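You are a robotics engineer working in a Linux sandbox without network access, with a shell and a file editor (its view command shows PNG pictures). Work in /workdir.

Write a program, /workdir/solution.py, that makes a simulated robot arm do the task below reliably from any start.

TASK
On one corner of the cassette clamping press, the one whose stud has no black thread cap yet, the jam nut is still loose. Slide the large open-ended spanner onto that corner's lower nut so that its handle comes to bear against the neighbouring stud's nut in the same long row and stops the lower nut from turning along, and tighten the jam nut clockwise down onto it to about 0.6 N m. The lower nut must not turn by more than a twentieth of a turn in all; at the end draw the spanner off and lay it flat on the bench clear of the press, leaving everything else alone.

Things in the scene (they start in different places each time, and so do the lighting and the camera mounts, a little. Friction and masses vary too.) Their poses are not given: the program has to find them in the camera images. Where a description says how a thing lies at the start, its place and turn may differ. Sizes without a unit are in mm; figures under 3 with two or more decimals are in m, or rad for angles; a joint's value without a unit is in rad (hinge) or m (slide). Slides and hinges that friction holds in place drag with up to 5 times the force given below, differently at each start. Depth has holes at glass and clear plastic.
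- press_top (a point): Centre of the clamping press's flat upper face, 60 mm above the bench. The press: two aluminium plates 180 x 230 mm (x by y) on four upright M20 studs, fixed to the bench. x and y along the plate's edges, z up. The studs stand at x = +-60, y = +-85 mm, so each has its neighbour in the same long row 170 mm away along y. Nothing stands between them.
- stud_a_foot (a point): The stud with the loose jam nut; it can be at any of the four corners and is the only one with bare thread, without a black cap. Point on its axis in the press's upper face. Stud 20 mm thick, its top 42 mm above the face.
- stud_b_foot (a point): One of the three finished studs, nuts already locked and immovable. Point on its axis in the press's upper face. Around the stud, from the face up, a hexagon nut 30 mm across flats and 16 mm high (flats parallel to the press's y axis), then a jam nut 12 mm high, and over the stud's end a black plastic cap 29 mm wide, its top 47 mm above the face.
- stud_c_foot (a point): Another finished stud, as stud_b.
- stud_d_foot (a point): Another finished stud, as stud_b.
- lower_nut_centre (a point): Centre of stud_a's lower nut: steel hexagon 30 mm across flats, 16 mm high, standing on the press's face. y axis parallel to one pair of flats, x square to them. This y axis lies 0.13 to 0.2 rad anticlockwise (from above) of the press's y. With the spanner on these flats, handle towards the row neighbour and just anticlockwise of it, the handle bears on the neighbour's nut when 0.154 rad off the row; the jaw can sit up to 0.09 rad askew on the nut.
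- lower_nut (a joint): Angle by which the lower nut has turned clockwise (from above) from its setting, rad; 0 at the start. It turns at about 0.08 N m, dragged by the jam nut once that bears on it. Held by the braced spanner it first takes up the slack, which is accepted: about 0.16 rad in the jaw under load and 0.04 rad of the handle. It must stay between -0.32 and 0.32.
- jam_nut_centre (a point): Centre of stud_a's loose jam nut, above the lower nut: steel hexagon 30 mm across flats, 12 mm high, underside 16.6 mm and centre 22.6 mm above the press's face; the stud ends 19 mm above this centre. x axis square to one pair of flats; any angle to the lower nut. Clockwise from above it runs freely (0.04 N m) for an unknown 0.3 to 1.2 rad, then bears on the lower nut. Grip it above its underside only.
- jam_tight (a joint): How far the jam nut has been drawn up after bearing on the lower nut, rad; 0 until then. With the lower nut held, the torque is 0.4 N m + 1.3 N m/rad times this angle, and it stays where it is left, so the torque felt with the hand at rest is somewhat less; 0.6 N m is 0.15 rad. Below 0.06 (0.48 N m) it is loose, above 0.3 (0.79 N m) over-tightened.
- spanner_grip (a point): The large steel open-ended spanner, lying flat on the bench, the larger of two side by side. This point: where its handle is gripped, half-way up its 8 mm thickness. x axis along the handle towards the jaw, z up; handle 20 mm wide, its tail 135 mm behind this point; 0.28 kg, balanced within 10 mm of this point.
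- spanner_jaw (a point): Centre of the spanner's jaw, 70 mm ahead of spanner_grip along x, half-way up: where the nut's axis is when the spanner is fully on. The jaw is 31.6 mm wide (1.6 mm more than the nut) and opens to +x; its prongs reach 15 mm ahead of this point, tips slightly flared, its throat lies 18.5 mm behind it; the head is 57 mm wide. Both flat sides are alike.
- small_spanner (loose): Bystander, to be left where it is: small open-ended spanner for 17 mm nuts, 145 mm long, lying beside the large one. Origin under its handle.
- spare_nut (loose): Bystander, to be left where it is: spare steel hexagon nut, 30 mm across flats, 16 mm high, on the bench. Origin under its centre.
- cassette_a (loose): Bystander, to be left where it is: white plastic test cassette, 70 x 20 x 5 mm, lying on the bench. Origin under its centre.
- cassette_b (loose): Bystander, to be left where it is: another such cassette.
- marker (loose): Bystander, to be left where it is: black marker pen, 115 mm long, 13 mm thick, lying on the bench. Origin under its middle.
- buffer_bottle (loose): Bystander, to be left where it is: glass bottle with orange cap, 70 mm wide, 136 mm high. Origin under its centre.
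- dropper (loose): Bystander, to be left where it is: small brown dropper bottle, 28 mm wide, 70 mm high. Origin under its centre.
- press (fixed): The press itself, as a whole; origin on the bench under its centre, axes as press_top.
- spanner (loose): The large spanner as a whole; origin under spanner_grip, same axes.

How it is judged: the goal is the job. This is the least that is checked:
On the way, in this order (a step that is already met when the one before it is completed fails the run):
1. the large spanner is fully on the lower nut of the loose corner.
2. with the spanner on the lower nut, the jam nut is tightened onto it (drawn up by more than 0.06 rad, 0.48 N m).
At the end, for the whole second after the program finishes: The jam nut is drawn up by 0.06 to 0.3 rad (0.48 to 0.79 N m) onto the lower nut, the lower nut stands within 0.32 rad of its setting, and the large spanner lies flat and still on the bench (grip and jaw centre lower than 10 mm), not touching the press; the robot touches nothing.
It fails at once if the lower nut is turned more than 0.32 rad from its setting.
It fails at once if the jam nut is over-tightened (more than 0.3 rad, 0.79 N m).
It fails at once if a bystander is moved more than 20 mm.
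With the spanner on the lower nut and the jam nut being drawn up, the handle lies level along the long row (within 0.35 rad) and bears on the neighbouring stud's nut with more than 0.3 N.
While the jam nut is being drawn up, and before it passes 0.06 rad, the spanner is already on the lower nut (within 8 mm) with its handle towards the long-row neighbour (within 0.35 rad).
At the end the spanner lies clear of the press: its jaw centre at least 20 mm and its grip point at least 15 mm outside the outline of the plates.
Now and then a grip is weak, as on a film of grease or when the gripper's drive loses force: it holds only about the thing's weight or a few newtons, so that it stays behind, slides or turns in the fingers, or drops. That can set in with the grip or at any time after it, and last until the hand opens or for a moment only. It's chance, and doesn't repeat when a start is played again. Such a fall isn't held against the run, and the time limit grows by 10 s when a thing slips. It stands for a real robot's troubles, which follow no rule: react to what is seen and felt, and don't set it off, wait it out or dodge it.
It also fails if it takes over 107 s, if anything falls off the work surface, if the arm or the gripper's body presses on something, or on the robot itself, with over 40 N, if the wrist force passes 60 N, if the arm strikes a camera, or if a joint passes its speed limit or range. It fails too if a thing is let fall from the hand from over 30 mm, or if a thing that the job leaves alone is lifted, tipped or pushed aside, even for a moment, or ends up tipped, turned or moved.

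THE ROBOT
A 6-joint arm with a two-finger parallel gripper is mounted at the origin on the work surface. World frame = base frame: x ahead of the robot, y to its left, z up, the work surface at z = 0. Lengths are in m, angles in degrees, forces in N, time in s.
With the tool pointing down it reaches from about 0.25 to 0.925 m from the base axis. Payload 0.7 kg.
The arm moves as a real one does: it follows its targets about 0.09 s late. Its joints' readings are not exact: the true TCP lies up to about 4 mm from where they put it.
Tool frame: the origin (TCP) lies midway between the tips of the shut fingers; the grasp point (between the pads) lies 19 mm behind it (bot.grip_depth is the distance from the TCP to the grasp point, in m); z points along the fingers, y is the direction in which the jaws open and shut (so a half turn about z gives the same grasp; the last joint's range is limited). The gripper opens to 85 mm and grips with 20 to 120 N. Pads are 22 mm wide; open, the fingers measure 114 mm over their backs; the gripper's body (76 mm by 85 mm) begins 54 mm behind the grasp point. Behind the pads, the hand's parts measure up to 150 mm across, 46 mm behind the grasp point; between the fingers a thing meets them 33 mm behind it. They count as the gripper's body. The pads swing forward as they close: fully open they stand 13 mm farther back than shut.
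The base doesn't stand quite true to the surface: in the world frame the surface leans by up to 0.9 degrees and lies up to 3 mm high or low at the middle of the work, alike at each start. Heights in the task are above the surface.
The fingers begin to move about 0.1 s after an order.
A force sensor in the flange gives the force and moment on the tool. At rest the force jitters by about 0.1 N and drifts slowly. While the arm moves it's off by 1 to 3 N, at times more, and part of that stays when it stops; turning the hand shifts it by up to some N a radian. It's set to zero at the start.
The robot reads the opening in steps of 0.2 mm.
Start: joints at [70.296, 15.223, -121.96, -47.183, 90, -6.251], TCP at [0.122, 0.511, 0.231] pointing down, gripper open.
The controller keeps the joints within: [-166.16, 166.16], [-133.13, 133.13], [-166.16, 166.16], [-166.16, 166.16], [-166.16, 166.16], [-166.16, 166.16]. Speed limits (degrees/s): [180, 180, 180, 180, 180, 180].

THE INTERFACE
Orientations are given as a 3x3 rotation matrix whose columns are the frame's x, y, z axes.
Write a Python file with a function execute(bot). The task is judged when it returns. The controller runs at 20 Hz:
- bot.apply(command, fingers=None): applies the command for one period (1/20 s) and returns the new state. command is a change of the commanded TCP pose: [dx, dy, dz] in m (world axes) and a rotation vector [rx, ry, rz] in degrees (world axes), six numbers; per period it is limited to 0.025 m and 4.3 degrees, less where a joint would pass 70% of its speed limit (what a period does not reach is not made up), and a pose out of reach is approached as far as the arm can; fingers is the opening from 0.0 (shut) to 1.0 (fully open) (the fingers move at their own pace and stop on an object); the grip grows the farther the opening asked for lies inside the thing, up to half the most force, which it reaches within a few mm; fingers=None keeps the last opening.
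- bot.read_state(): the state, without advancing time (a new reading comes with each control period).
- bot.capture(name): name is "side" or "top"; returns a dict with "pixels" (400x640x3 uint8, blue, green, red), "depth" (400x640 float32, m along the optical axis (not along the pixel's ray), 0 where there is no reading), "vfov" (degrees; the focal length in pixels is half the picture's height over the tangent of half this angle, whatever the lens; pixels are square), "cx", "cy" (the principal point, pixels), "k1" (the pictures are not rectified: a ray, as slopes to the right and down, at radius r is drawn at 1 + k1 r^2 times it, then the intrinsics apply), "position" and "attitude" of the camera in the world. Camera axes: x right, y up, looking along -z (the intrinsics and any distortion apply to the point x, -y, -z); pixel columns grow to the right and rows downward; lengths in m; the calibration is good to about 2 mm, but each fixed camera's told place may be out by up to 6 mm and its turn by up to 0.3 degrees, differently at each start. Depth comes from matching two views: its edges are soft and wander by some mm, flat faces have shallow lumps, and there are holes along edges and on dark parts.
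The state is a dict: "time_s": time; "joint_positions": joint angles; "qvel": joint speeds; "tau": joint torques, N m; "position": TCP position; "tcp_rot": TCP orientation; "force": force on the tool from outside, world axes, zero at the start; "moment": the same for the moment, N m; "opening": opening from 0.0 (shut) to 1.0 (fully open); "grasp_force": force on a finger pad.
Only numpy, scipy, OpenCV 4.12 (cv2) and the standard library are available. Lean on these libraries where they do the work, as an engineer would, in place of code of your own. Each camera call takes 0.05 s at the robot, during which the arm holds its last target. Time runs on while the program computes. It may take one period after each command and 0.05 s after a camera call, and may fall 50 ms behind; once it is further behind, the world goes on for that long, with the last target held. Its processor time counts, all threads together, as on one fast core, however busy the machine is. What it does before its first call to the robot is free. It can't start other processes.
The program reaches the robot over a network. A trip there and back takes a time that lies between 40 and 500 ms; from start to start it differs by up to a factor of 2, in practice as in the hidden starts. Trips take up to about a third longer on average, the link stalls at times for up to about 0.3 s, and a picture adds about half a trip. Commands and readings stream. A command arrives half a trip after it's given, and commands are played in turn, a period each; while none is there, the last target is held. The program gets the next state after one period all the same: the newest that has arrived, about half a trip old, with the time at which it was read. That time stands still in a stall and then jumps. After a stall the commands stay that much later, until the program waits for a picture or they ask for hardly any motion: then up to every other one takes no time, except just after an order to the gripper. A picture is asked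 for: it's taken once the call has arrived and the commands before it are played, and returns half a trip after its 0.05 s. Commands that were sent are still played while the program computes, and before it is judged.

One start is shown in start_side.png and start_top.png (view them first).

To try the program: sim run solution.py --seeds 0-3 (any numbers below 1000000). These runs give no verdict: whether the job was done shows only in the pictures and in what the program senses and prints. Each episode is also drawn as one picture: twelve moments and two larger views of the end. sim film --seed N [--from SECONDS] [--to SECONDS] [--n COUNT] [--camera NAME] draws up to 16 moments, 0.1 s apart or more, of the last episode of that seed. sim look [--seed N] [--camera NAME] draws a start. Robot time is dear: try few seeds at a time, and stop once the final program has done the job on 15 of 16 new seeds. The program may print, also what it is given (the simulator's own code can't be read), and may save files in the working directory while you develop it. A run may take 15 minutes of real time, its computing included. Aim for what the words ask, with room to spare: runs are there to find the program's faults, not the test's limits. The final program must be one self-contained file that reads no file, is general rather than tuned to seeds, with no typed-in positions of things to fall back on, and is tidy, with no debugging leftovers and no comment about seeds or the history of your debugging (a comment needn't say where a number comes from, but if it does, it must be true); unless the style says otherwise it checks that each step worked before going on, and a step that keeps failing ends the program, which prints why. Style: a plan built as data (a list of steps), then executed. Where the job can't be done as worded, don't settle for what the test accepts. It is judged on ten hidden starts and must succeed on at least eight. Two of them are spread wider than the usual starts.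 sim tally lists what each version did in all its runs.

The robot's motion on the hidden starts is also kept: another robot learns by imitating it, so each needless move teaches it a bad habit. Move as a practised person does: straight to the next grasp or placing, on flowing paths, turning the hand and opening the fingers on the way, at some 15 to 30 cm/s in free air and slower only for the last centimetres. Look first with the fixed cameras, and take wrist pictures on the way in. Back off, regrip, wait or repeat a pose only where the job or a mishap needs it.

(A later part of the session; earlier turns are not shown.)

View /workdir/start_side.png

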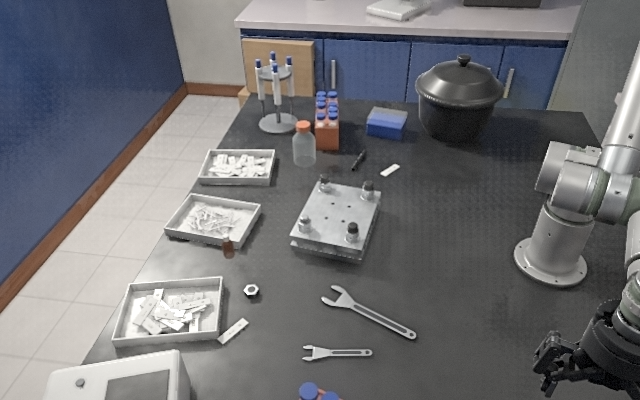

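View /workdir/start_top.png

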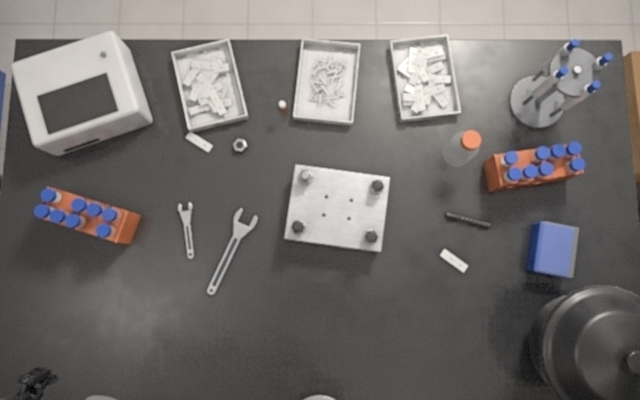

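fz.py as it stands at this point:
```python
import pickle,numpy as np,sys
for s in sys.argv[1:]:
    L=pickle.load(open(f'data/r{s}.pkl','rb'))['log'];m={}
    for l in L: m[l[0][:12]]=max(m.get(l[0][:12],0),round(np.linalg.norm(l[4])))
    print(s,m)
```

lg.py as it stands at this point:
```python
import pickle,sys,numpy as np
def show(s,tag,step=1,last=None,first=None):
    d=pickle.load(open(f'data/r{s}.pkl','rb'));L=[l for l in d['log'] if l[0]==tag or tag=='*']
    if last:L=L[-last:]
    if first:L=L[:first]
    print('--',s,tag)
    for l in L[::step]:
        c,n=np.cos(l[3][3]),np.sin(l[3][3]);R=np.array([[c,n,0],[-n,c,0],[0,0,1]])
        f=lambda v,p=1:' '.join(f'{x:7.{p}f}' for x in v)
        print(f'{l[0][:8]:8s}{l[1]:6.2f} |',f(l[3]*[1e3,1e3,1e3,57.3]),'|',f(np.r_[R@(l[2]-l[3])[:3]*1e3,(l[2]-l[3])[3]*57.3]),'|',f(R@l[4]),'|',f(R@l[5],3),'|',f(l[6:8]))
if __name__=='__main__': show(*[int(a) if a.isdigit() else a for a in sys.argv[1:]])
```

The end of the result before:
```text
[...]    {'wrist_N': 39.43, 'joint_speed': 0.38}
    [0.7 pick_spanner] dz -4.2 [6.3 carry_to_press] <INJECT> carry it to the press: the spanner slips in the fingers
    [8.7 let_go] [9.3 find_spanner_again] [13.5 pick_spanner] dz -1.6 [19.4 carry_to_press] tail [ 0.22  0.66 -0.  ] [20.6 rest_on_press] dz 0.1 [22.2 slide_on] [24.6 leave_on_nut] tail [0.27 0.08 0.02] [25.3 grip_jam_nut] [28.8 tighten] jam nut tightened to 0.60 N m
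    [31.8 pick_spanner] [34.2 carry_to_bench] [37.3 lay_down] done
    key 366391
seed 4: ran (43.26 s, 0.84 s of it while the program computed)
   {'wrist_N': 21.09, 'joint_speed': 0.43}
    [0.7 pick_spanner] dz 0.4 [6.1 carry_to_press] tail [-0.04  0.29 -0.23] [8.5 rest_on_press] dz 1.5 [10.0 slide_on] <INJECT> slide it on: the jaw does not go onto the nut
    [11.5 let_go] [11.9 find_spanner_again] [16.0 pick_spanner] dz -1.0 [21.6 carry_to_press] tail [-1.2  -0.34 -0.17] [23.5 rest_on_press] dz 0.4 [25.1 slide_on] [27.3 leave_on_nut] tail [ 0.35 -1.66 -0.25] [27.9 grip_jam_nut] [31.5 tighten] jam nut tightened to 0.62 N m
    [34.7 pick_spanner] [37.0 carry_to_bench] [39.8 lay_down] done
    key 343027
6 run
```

```bash
cd /workdir; python3 fz.py 0 3; python3 lg.py 2 tighten 2; python3 lg.py 3 '*' 1 | awk '$2>18 && $2<20.7'| awk 'NR%2'; python3 - <<'E'
import pickle,cv2,numpy as np
ims=[]
for s in(17,0,1,2,3,4):
    d=pickle.load(open(f'data/r{s}.pkl','rb'))
    P=[p for p in d['pics'] if p[0]=='find_spanner_again']
    ims.append(cv2.resize(P[0][2]['pixels'][100:330,150:450],None,fx=2,fy=2,interpolation=cv2.INTER_CUBIC))
cv2.imwrite('pics/a.png',np.vstack([np.hstack(ims[:3]),np.hstack(ims[3:])]))
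E
```

View /workdir/pics/a.png

```text
0 {'pick_spanner': 33, 'carry_to_pre': 13, 'let_go': 12, 'find_spanner': 14, 'rest_on_pres': 6, 'slide_on': 8, 'leave_on_nut': 6, 'grip_jam_nut': 42, 'tighten': 38, 'carry_to_ben': 32, 'lay_down': 18}
3 {'pick_spanner': 28, 'carry_to_pre': 6, 'let_go': 2, 'find_spanner': 4, 'rest_on_pres': 4, 'slide_on': 7, 'leave_on_nut': 5, 'grip_jam_nut': 39, 'tighten': 39, 'carry_to_ben': 29, 'lay_down': 5}
-- 2 tighten
tighten  16.73 |   448.0  -167.9    80.1    -3.0 |    -0.4     0.9    -0.9    -1.9 |    -7.6    -6.1    12.5 |  -0.900   0.992  -0.020 |    30.5    60.1
tighten  16.79 |   448.0  -167.9    80.1    -3.0 |    -0.6     0.7    -0.8    -5.9 |    -7.5    -6.1    12.4 |  -0.888   0.988  -0.014 |    30.5    60.2
tighten  16.79 |   448.0  -167.9    80.1    -3.0 |    -0.7     0.6    -0.6    -9.3 |    -7.5    -6.1    12.4 |  -0.888   0.988  -0.014 |    30.5    60.2
tighten  17.02 |   447.9  -168.0    80.1    -6.5 |    -0.9     0.5    -0.5    -7.7 |    -6.3    -2.9    11.7 |  -0.305   0.849   0.008 |    30.5    60.1
tighten  17.13 |   448.0  -167.9    80.1    -8.9 |    -1.0     0.4    -0.4    -7.8 |    -7.5    -3.2    11.8 |  -0.281   0.857   0.011 |    30.5    60.2
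tighten  17.23 |   448.0  -167.9    80.1   -11.6 |    -1.2     0.2    -0.2    -7.9 |    -6.9    -2.2    12.5 |  -0.270   0.868   0.012 |    30.5    60.2
tighten  17.33 |   448.0  -167.9    80.1   -14.0 |    -1.3     0.1    -0.1    -7.8 |    -7.7    -2.0    13.5 |  -0.240   0.895   0.018 |    30.5    60.2
tighten  17.43 |   447.9  -167.8    80.1   -16.5 |    -1.4    -0.1     0.1    -8.0 |    -5.7    -3.2    12.4 |  -0.246   0.604   0.012 |    30.5    60.2
tighten  17.53 |   447.9  -167.8    80.1   -19.2 |    -1.5    -0.2     0.2    -7.9 |    -5.5    -2.1    13.8 |  -0.245   0.616   0.011 |    30.5    60.2
tighten  17.62 |   447.9  -167.7    80.0   -21.5 |    -1.5    -0.3     0.4    -8.0 |    -3.8    -3.1    14.6 |  -0.159   0.377   0.022 |    30.5    60.3
tighten  17.73 |   447.9  -167.7    80.2   -24.3 |    -1.5    -0.4     0.4    -8.0 |    -3.0    -2.0     9.1 |   0.050   0.059   0.001 |    30.5    59.8
tighten  17.82 |   447.9  -167.7    80.2   -26.6 |    -1.4    -0.5     0.4    -8.0 |    -1.6    -0.7     8.4 |   0.098  -0.065   0.311 |    30.5    60.6
tighten  17.93 |   447.8  -167.6    80.2   -29.3 |    -1.4    -0.6     0.4    -8.1 |    -1.0    -1.7     5.6 |   0.194  -0.259   0.288 |    30.5    60.3
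tighten  18.03 |   447.8  -167.6    80.3   -31.9 |    -1.3    -0.7     0.4    -7.9 |     0.2    -1.7     5.3 |   0.268  -0.356   0.335 |    30.5    60.2
tighten  18.13 |   447.8  -167.5    80.3   -34.4 |    -1.2    -0.7     0.3    -8.1 |    -0.3     0.5     4.2 |   0.347  -0.375   0.407 |    30.5    60.5
tighten  18.23 |   447.9  -167.5    80.3   -37.0 |    -1.1    -0.7     0.3    -6.4 |     0.4     0.7     4.4 |   0.434  -0.363   0.444 |    30.5    60.6
tighten  18.33 |   447.9  -167.5    80.3   -39.6 |    -1.0    -0.8     0.3    -4.8 |     0.0     0.9     3.8 |   0.535  -0.343   0.504 |    30.5    60.7
tighten  18.43 |   447.9  -167.4    80.3   -41.8 |    -0.9    -0.7     0.3    -2.8 |    -0.7     0.8     4.6 |   0.639  -0.336   0.541 |    30.5    60.8
tighten  18.53 |   447.7  -167.3    80.1   -43.4 |    -0.6    -0.6     0.5    -1.6 |     3.8     3.2    -6.5 |   0.978  -1.074   0.411 |    32.9    16.6
tighten  18.62 |   446.3  -166.7    79.4   -44.3 |     0.9    -0.1     1.2    -0.7 |    -1.8    -2.6    -0.1 |  -0.006   0.008  -0.014 |    39.9     0.0
tighten  18.73 |   446.3  -166.9    80.0   -44.7 |     0.7     0.0     0.7    -0.3 |    -1.4    -1.9     0.1 |   0.010  -0.008  -0.012 |    39.9     0.0
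pick_spa 18.02 |   588.4   -98.9    58.7   108.8 |    -0.2     0.2    -1.8     0.0 |     0.1     1.0    -0.1 |   0.021  -0.008   0.011 |    45.1     0.0
pick_spa 18.12 |   588.5   -98.9    58.5   108.8 |    -0.1     0.3    -1.9     0.0 |     0.0     1.1     0.2 |   0.014   0.005   0.004 |    45.1     0.0
pick_spa 18.22 |   588.5   -98.9    57.6   108.8 |    -0.1     0.3    -1.5     0.0 |    -1.0     0.1     0.2 |   0.022  -0.004   0.010 |    45.1     0.0
pick_spa 18.32 |   588.4   -98.9    57.1   108.8 |    -0.2     0.2    -1.8     0.0 |    -0.3    -0.1     0.4 |   0.015   0.006  -0.007 |    45.1     0.0
pick_spa 18.42 |   588.2   -98.9    56.6   108.8 |    -0.3     0.1    -1.7     0.0 |    -0.5     0.7    -0.1 |   0.014   0.015   0.002 |    45.1     0.0
pick_spa 18.52 |   588.3   -98.9    56.1   108.8 |    -0.2     0.2    -1.8     0.0 |     3.2     5.8    10.2 |   1.287  -0.813  -0.096 |    45.1     5.3
pick_spa 18.62 |   588.3   -98.9    57.7   108.8 |    -0.2     0.1     3.9     0.0 |     3.3     4.7     9.1 |   1.123  -0.697  -0.076 |    45.1     4.8
pick_spa 18.72 |   588.3   -98.9    57.7   108.8 |    -0.2     0.2     3.9     0.0 |     4.2     5.9     9.8 |   1.292  -0.844  -0.092 |    45.1     5.3
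pick_spa 18.82 |   587.4   -98.7    58.5   108.8 |    -0.7    -0.6     3.1     0.0 |     0.1     0.1    -1.0 |   0.013   0.000   0.003 |    45.1     0.0
pick_spa 18.92 |   587.2   -98.6    59.0   108.8 |    -0.9    -0.8     2.6     0.0 |     0.2     0.4    -0.4 |   0.022   0.001  -0.007 |    43.0     0.0
pick_spa 19.02 |   587.3   -98.6    59.7   108.8 |    -0.9    -0.7     1.9     0.0 |     0.6     0.8    -1.0 |   0.014   0.001   0.007 |    36.9     0.0
pick_spa 19.12 |   587.4   -98.7    60.5   108.8 |    -0.7    -0.6     2.1     0.0 |     0.5     0.8    -0.9 |   0.020  -0.003   0.010 |    31.0     0.0
pick_spa 19.22 |   587.6   -98.7    61.2   108.8 |    -0.7    -0.5     1.4     0.0 |     0.3     1.1    -0.9 |   0.019   0.007   0.011 |    24.9     0.0
pick_spa 19.32 |   587.5   -98.6    62.0   108.8 |    -0.8    -0.5     0.6     0.0 |    -0.4     0.6    -3.0 |   0.029   0.063   0.007 |    17.6    60.4
carry_to 19.42 |   587.4   -98.6    62.3   108.8 |    -0.8    -0.6     1.3     0.0 |    -0.4     0.8    -2.8 |   0.025   0.052   0.002 |    17.6    60.4
carry_to 19.52 |   587.5   -98.6    62.4   108.8 |    -0.8    -0.5     7.7     0.0 |    -0.2     0.5    -3.3 |   0.025   0.040   0.010 |    17.6    60.4
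carry_to 19.62 |   587.2   -98.5    63.5   108.8 |    -1.0    -0.8    22.2     0.0 |    -0.0     0.7    -4.1 |   0.019   0.047   0.010 |    17.6    60.4
carry_to 19.73 |   586.3   -98.2    69.2   108.8 |    -1.7    -1.7    37.6     0.0 |     0.0     0.2    -3.7 |   0.003   0.047   0.002 |    17.6    60.4
carry_to 19.82 |   585.9   -98.1    84.0   108.9 |    -2.8    -2.8    37.8     0.2 |    -2.0     0.0    -4.5 |   0.030   0.028   0.008 |    17.6    60.4
carry_to 19.93 |   587.1   -98.3   105.4   108.9 |    -3.6    -3.2    19.4     0.4 |    -0.1     2.7    -2.2 |   0.032   0.023   0.002 |    17.6    60.4
carry_to 20.02 |   589.2   -99.0   121.4   109.1 |    -3.5    -2.6    -0.3     0.5 |     0.9     1.5    -2.0 |   0.026   0.013   0.009 |    17.6    60.5
carry_to 20.12 |   591.4  -100.2   127.0   109.4 |    -2.0    -1.2    -8.3     0.3 |     0.1     1.1    -4.9 |   0.056   0.035   0.012 |    17.6    60.4
carry_to 20.22 |   592.4  -100.9   125.3   109.6 |    -1.1    -0.6    -6.7     0.1 |     1.0     1.2    -3.5 |   0.031   0.035   0.007 |    17.6    60.4
carry_to 20.32 |   592.4  -101.1   120.8   109.7 |    -0.9    -0.7    -2.2     0.0 |     1.4     1.4    -3.8 |   0.018   0.025   0.004 |    17.6    60.4
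rest_on_ 20.65 |   593.3  -101.4   119.3   109.8 |    -0.3     0.1    -1.7     0.0 |     0.5     0.7    -3.1 |   0.021   0.027   0.004 |    17.6    60.4
```

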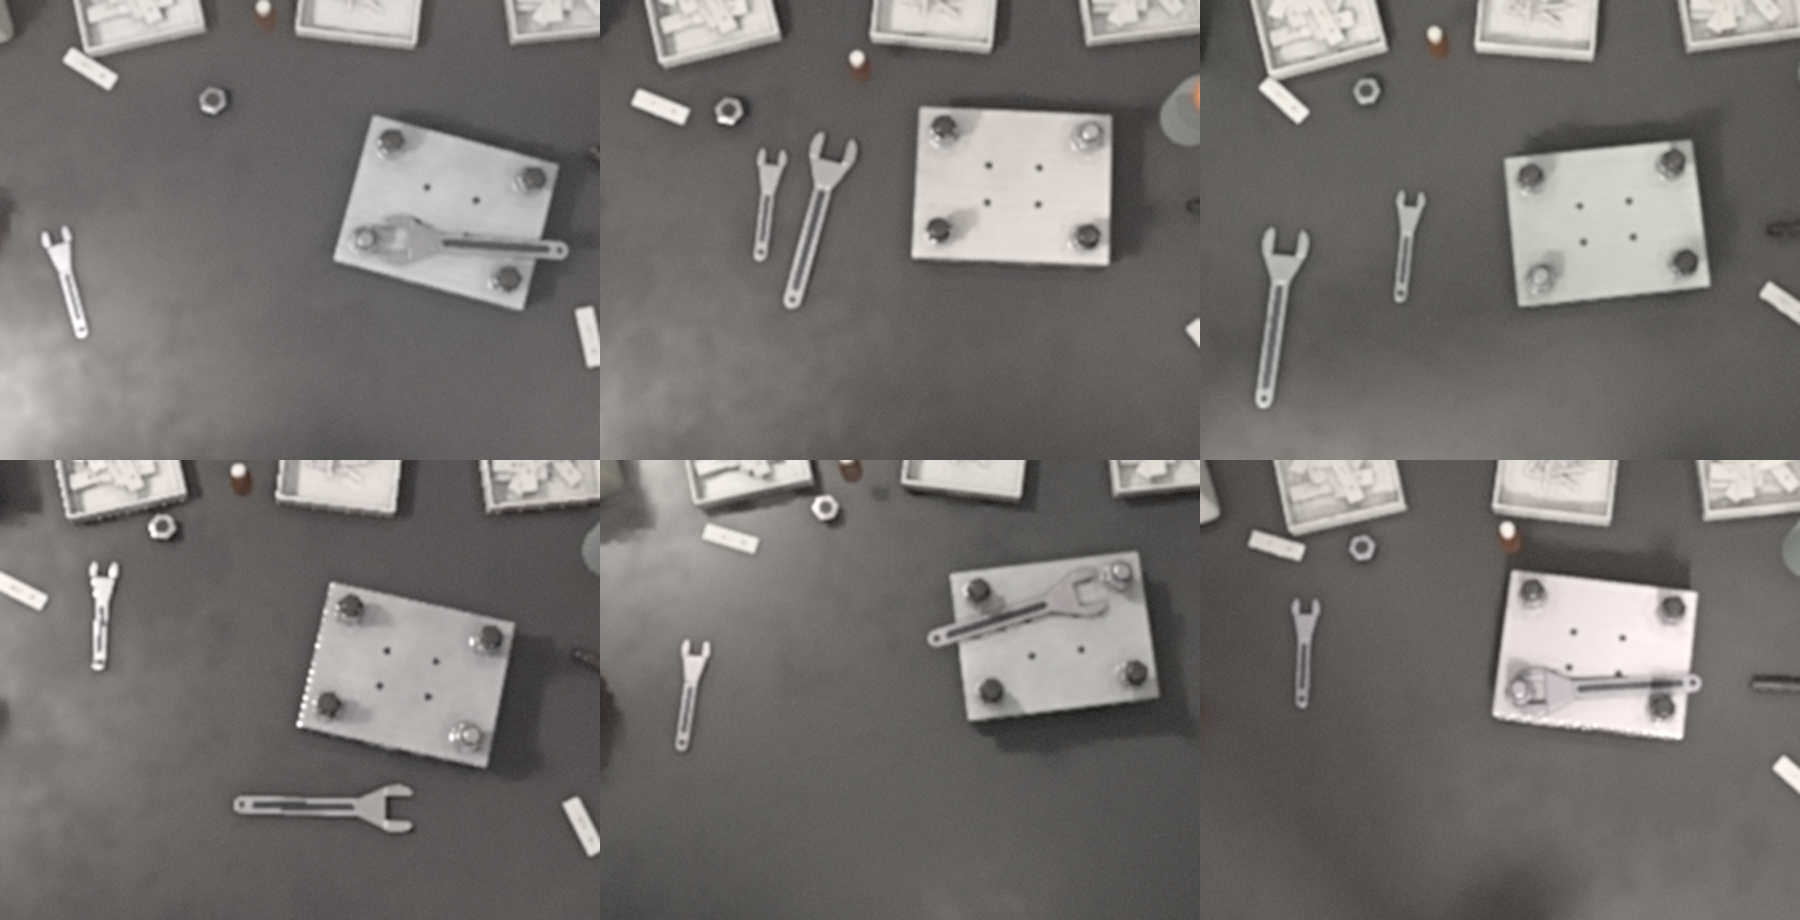

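```bash
cd /workdir; for s in 0 3; do python3 lg.py $s grip_jam_nut 1 14; python3 lg.py $s tighten 5; done; python3 lg.py 3 pick_spanner 1 12;python3 lg.py 3 carry_to_bench 2 100 16
```

```text
-- 0 grip_jam_nut
grip_jam 27.54 |   613.6  -195.7    79.6     6.1 |    -0.1    -0.2    -0.5     0.0 |     6.0    -6.3    -0.0 |  -0.207  -0.190  -0.082 |    49.3     0.0
grip_jam 27.59 |   613.6  -195.7    79.5     6.1 |    -0.1    -0.2    -0.4     0.0 |     5.8    -6.0     0.2 |  -0.217  -0.191  -0.074 |    47.9     0.0
grip_jam 27.64 |   613.6  -195.7    79.5     6.1 |    -0.1    -0.2    -0.4     0.0 |     5.5    -6.2    -0.2 |  -0.216  -0.188  -0.076 |    46.3     0.0
grip_jam 27.68 |   613.6  -195.7    79.5     6.1 |    -0.1    -0.2    -0.4     0.0 |     5.7    -6.2    -0.2 |  -0.217  -0.178  -0.074 |    45.1     0.0
grip_jam 27.73 |   613.6  -195.7    79.5     6.1 |    -0.1    -0.2    -0.4     0.0 |     5.6    -6.1     0.1 |  -0.212  -0.186  -0.073 |    43.5     0.0
grip_jam 27.79 |   613.6  -195.6    79.5     6.1 |    -0.2    -0.4    -0.4    -0.0 |     4.6    -1.4     3.1 |   0.678  -0.009  -0.061 |    41.8     2.1
grip_jam 27.83 |   613.7  -195.2    79.5     6.1 |    -0.2    -0.7    -0.4    -0.0 |     2.6     3.7     7.3 |   1.657   0.253  -0.035 |    40.6     4.5
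grip_jam 27.89 |   613.7  -194.6    79.4     6.1 |    -0.4    -1.2    -0.3    -0.0 |     1.6     7.8    11.5 |   2.539   0.567   0.005 |    39.0     6.5
grip_jam 27.94 |   613.7  -194.0    79.4     6.1 |    -0.5    -1.5    -0.1    -0.0 |    -0.7    11.5    16.2 |   3.468   0.878   0.029 |    37.6     8.8
grip_jam 27.99 |   613.8  -193.5    79.3     6.1 |    -0.7    -1.7     0.0    -0.0 |    -2.7    16.7    21.8 |   4.456   1.327   0.075 |    35.9    11.2
grip_jam 28.04 |   613.8  -192.9    79.2     6.1 |    -0.9    -1.9     0.2    -0.0 |    -2.9    20.6    25.5 |   5.291   1.435   0.073 |    34.5    13.3
grip_jam 28.08 |   613.8  -192.5    79.2     6.1 |    -1.1    -1.9     0.4    -0.0 |    -4.3    24.6    29.8 |   6.241   1.731   0.098 |    33.4    15.8
grip_jam 28.14 |   613.9  -192.0    79.1     6.1 |    -1.4    -1.9     0.5    -0.0 |    -3.9    24.4    29.8 |   6.070   1.625   0.020 |    31.7    27.8
grip_jam 28.19 |   614.0  -191.9    79.2     6.1 |    -1.6    -1.5     0.5    -0.0 |    -7.3    23.4    33.5 |   6.048   2.139   0.002 |    30.8    49.3
-- 0 tighten
tighten  28.24 |   613.9  -191.8    79.4     6.1 |    -1.8    -1.1     0.5    -2.0 |    -5.9    21.9    30.5 |   5.732   1.853   0.011 |    30.3    59.1
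tighten  28.42 |   613.7  -191.6    79.5     6.0 |    -2.1     0.8     0.9    -9.3 |    -0.1    15.7    23.6 |   4.405   0.756   0.010 |    30.3    58.0
tighten  28.74 |   613.4  -191.5    79.8     0.1 |    -2.4     2.1     0.9    -5.3 |     7.3     8.4    13.4 |   2.908  -0.471  -0.004 |    30.3    58.3
tighten  28.99 |   613.3  -191.4    79.9    -3.2 |    -2.2     3.1     0.7    -8.9 |    12.8     3.4     7.7 |   2.076  -1.332  -0.027 |    30.1    58.7
tighten  29.24 |   613.1  -191.3    80.0    -5.4 |    -1.6     3.6     0.6    -7.6 |    17.1    -1.6     2.1 |   1.200  -2.151  -0.050 |    30.1    59.1
tighten  29.48 |   613.1  -191.2    80.1   -11.7 |    -1.2     4.0     0.6    -8.6 |    18.4    -2.1     0.8 |   0.869  -2.204  -0.069 |    30.1    59.2
tighten  29.73 |   613.1  -191.2    80.1   -13.5 |    -0.5     4.2     0.6    -8.9 |    18.1    -3.7     0.6 |   0.521  -2.272  -0.058 |    30.1    59.2
tighten  29.99 |   613.1  -191.2    80.1   -20.4 |    -0.2     4.5     0.6    -8.1 |    19.8    -3.8     0.1 |   0.410  -2.418  -0.073 |    30.1    59.2
tighten  30.15 |   613.1  -191.2    80.1   -22.3 |     0.5     4.7     0.6    -9.3 |    20.1    -5.1     1.1 |   0.353  -2.466  -0.081 |    30.1    59.2
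tighten  30.48 |   613.2  -191.3    80.1   -28.3 |     0.7     4.9     0.6    -8.0 |    18.2    -5.1    -0.0 |   0.274  -1.963  -0.087 |    30.1    59.3
tighten  30.73 |   613.3  -191.4    80.1   -31.9 |     0.8     5.1     0.6    -9.1 |    15.1    -5.7     1.2 |   0.168  -1.368  -0.083 |    30.1    59.4
tighten  30.99 |   613.4  -191.5    80.1   -36.4 |     0.6     5.3     0.6    -7.8 |    13.3    -6.5     2.3 |  -0.014  -0.866  -0.086 |    30.1    59.5
tighten  31.23 |   613.5  -191.5    80.0   -41.0 |     0.2     5.3     0.6    -8.9 |    12.5    -8.6     2.2 |  -0.560  -0.520   0.258 |    30.1    59.3
tighten  31.49 |   613.7  -191.4    80.0   -44.5 |    -0.0     4.6     0.6    -7.9 |    11.0   -15.6     3.9 |  -1.715  -0.390   0.259 |    30.1    59.4
tighten  31.73 |   613.6  -191.5    80.0   -49.9 |    -0.4     3.9     0.7    -7.4 |    12.1   -14.7     4.5 |  -1.812  -0.473   0.324 |    30.1    59.2
tighten  31.98 |   613.6  -191.5    80.0   -52.5 |    -0.5     3.2     0.7    -5.6 |    12.6   -14.9     3.6 |  -1.852  -0.532   0.367 |    30.1    59.0
tighten  32.23 |   613.6  -191.6    80.0   -57.1 |    -0.7     2.5     0.7    -2.6 |    13.2   -15.5     4.0 |  -1.930  -0.626   0.448 |    30.1    58.9
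tighten  32.49 |   613.6  -191.6    80.0   -59.0 |    -0.6     1.8     0.7    -0.7 |    13.4   -15.2     3.9 |  -2.028  -0.697   0.487 |    30.1    58.9
tighten  32.74 |   613.6  -191.6    80.0   -59.7 |    -0.7     1.8     0.7     0.0 |    14.7   -15.5     4.2 |  -1.997  -0.735   0.489 |    30.1    58.9
tighten  32.99 |   613.9  -190.8    80.0   -59.8 |    -0.2     1.1     0.6     0.1 |    13.2    -4.9     0.8 |  -0.163  -0.450  -0.130 |    46.0     0.0
-- 3 grip_jam_nut
grip_jam 28.13 |   628.8  -201.6    79.6    17.1 |    -0.3    -0.1    -0.5    -0.0 |    -0.3    -2.1    -0.4 |  -0.011   0.008  -0.008 |    47.9     0.0
grip_jam 28.18 |   628.8  -201.5    79.6    17.1 |    -0.3    -0.1    -0.5     0.0 |    -0.0    -2.2    -0.4 |  -0.022   0.021  -0.024 |    46.3     0.0
grip_jam 28.23 |   628.7  -201.5    79.6    17.1 |    -0.2    -0.1    -0.5     0.0 |    -0.4    -2.5    -0.5 |  -0.026   0.014  -0.014 |    44.9     0.0
grip_jam 28.28 |   628.7  -201.5    79.5    17.1 |    -0.2    -0.2    -0.4     0.0 |    -0.0    -2.5    -0.2 |  -0.023   0.018  -0.018 |    43.2     0.0
grip_jam 28.34 |   628.7  -201.5    79.5    17.1 |    -0.2    -0.2    -0.4     0.0 |    -0.3    -2.0    -0.1 |  -0.024   0.015  -0.025 |    41.6     0.0
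grip_jam 28.38 |   628.7  -201.5    79.5    17.1 |    -0.2    -0.2    -0.4     0.0 |    -0.1    -2.4    -0.4 |  -0.032   0.023  -0.022 |    40.4     0.0
grip_jam 28.43 |   628.7  -201.4    79.5    17.1 |    -0.2    -0.2    -0.4     0.0 |     0.1    -2.3    -0.1 |  -0.021   0.015  -0.013 |    39.0     0.0
grip_jam 28.48 |   628.6  -201.4    79.5    17.1 |    -0.2    -0.2    -0.4     0.0 |    -0.1    -2.1    -0.0 |   0.003   0.024  -0.004 |    37.3     0.1
grip_jam 28.54 |   628.6  -200.9    79.4    17.1 |    -0.3    -0.7    -0.3    -0.0 |    -1.7     4.0     4.5 |   1.183   0.469   0.011 |    35.7     2.8
grip_jam 28.58 |   628.6  -200.4    79.3    17.1 |    -0.5    -1.1    -0.2    -0.0 |    -3.4     9.4     8.9 |   2.145   0.793   0.036 |    34.3     5.1
grip_jam 28.63 |   628.5  -199.9    79.2    17.1 |    -0.6    -1.4    -0.0    -0.0 |    -5.5    14.5    13.8 |   3.197   1.110   0.042 |    32.9     7.7
grip_jam 28.68 |   628.4  -199.4    79.0    17.1 |    -0.7    -1.7     0.2    -0.0 |    -6.9    19.9    19.2 |   4.204   1.403   0.045 |    31.5    10.2
grip_jam 28.73 |   628.3  -199.1    78.9    17.1 |    -0.8    -1.7     0.4    -0.0 |    -7.6    21.2    24.1 |   4.668   1.543   0.031 |    30.1    20.3
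grip_jam 28.78 |   628.3  -199.0    79.0    17.1 |    -1.0    -1.4     0.4    -0.0 |    -9.6    23.3    29.6 |   5.092   1.835   0.055 |    29.1    44.3
-- 3 tighten
tighten  28.83 |   628.3  -199.0    79.1    17.1 |    -1.2    -1.0     0.5    -2.0 |   -10.0    23.8    28.9 |   5.179   1.936   0.057 |    28.7    58.7
tighten  29.08 |   628.0  -198.9    79.4    13.3 |    -1.3     0.4     0.8    -7.4 |    -0.8    14.5    17.5 |   3.439   0.172   0.113 |    28.4    57.9
tighten  29.32 |   627.8  -198.8    79.6     4.4 |    -1.1     1.3     1.0    -7.8 |     4.3     9.3    10.6 |   2.418  -0.736   0.077 |    28.4    58.4
tighten  29.57 |   627.7  -198.6    79.6    -4.7 |    -1.1     1.8     1.0    -7.8 |     4.4     6.9     6.2 |   1.652  -0.747   0.064 |    28.4    58.7
tighten  29.83 |   627.8  -198.6    79.6   -13.6 |    -1.1     2.1     1.0    -8.3 |     4.2     4.4     5.7 |   1.392  -0.644   0.049 |    28.4    58.7
tighten  30.08 |   627.8  -198.5    79.7   -22.1 |    -1.2     2.5     1.0    -7.8 |     4.1     3.6     5.3 |   1.228  -0.621   0.042 |    28.4    58.7
tighten  30.34 |   627.8  -198.5    79.7   -30.6 |    -1.3     2.7     1.0    -7.6 |     4.9     2.2     5.3 |   1.087  -0.638   0.038 |    28.4    58.7
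tighten  30.59 |   627.8  -198.4    79.7   -39.0 |    -1.5     2.9     1.0    -7.2 |     5.9     1.8     5.3 |   1.017  -0.684   0.330 |    28.4    58.8
tighten  30.84 |   627.8  -198.4    79.7   -47.3 |    -1.6     3.1     1.0    -7.2 |     5.7     2.3     5.5 |   0.993  -0.735   0.345 |    28.4    58.8
tighten  31.08 |   627.8  -198.4    79.7   -55.2 |    -1.8     3.2     1.0    -4.6 |     6.5     3.2     4.6 |   1.017  -0.741   0.522 |    28.4    58.8
tighten  31.33 |   627.8  -198.4    79.7   -60.1 |    -1.9     3.3     0.9    -0.1 |     5.5     2.0     3.4 |   0.839  -0.573   0.603 |    28.4    58.8
tighten  31.58 |   628.0  -198.3    79.7   -60.5 |    -1.9     3.1     1.0     0.3 |     6.0    -3.8     4.8 |  -0.216  -0.784   0.585 |    28.4    59.0
-- 3 pick_spanner
pick_spa 33.58 |   607.6  -130.6    62.7   -72.8 |     0.6    -0.8    -1.1    -0.1 |     2.3    -2.2    -1.0 |  -0.039  -0.025  -0.014 |    45.1     0.0
pick_spa 33.64 |   607.5  -130.6    62.7   -72.8 |     0.6    -0.8    -1.1    -0.1 |     2.0    -2.2    -0.6 |  -0.039  -0.020  -0.019 |    45.1     0.0
pick_spa 33.69 |   607.5  -130.6    62.6   -72.8 |     0.6    -0.7    -1.0    -0.1 |     1.6    -2.2    -1.0 |  -0.030  -0.014  -0.013 |    45.1     0.0
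pick_spa 33.74 |   607.4  -130.6    62.6   -72.8 |     0.6    -0.7    -1.0    -0.1 |     1.8    -2.1    -0.7 |  -0.043  -0.012  -0.013 |    42.0     0.0
pick_spa 33.79 |   607.4  -130.6    62.6   -72.8 |     0.6    -0.7    -1.0    -0.1 |     2.2    -2.2    -1.0 |  -0.029  -0.014  -0.019 |    39.2     0.0
pick_spa 33.83 |   607.3  -130.6    62.6   -72.8 |     0.6    -0.6    -1.0    -0.1 |     2.0    -2.1    -0.8 |  -0.042  -0.014  -0.026 |    36.2     0.0
pick_spa 33.89 |   607.3  -130.6    62.6   -72.8 |     0.7    -0.6     0.0    -0.1 |     2.0    -2.5    -1.1 |  -0.045  -0.021  -0.015 |    33.1     0.0
pick_spa 33.93 |   607.3  -130.6    62.5   -72.8 |     0.7    -0.6     0.1    -0.1 |     1.9    -2.3    -0.6 |  -0.039  -0.035  -0.016 |    30.3     0.0
pick_spa 33.98 |   607.2  -130.6    62.3   -72.8 |     0.7    -0.5     0.3    -0.1 |     1.9    -2.5    -0.6 |  -0.039  -0.010  -0.011 |    27.2     0.0
pick_spa 34.04 |   607.2  -130.5    62.1   -72.8 |     0.7    -0.5     0.5    -0.1 |     2.1    -2.4    -1.0 |  -0.047  -0.013  -0.006 |    24.2     0.0
pick_spa 34.09 |   606.9  -130.8    62.2   -72.8 |     0.6    -0.1     0.4    -0.0 |    -6.2   -16.6    21.3 |  -2.754   1.669  -0.007 |    18.6    36.1
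pick_spa 34.13 |   606.9  -130.8    62.3   -72.8 |     0.6    -0.1     0.3    -0.1 |    -5.2   -15.2    22.5 |  -2.667   1.372  -0.019 |    17.6    58.6
-- 3 carry_to_bench
carry_to 34.19 |   606.9  -130.8    62.3   -72.8 |     0.6    -0.1     0.3    -0.1 |    -5.5   -14.9    23.4 |  -2.637   1.422  -0.014 |    17.6    58.6
carry_to 34.28 |   606.9  -130.8    62.3   -72.8 |     0.3    -0.1     0.7    -0.1 |    -5.6   -15.0    23.3 |  -2.635   1.419  -0.020 |    17.6    58.6
carry_to 34.38 |   606.9  -130.8    62.3   -72.8 |    -0.8    -0.1     1.8    -0.1 |    -5.7   -15.1    23.2 |  -2.641   1.417  -0.015 |    17.6    58.6
carry_to 34.48 |   606.9  -130.8    62.3   -72.8 |    -3.8    -0.1     2.9    -0.1 |    -5.5   -14.9    23.3 |  -2.643   1.414  -0.015 |    17.6    58.6
carry_to 34.59 |   606.7  -130.8    62.4   -72.9 |    -8.7     0.0     3.2     0.0 |     1.7    -5.2     7.7 |  -0.762   0.083   0.021 |    17.6    58.4
carry_to 34.69 |   606.3  -130.5    62.6   -73.1 |   -14.1     0.1     3.0     0.3 |    10.8     4.0    -4.0 |   1.020  -1.497   0.125 |    17.4    58.7
carry_to 34.78 |   605.3  -127.8    63.1   -73.1 |   -17.0    -0.6     2.5     0.7 |    11.0     4.0    -4.1 |   1.127  -1.546   0.179 |    17.4    58.8
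carry_to 34.88 |   602.8  -121.5    62.6   -73.0 |   -16.1    -1.5     3.1     1.4 |     3.3     4.2    -2.1 |   1.053  -0.216   0.417 |    17.4    59.1
```

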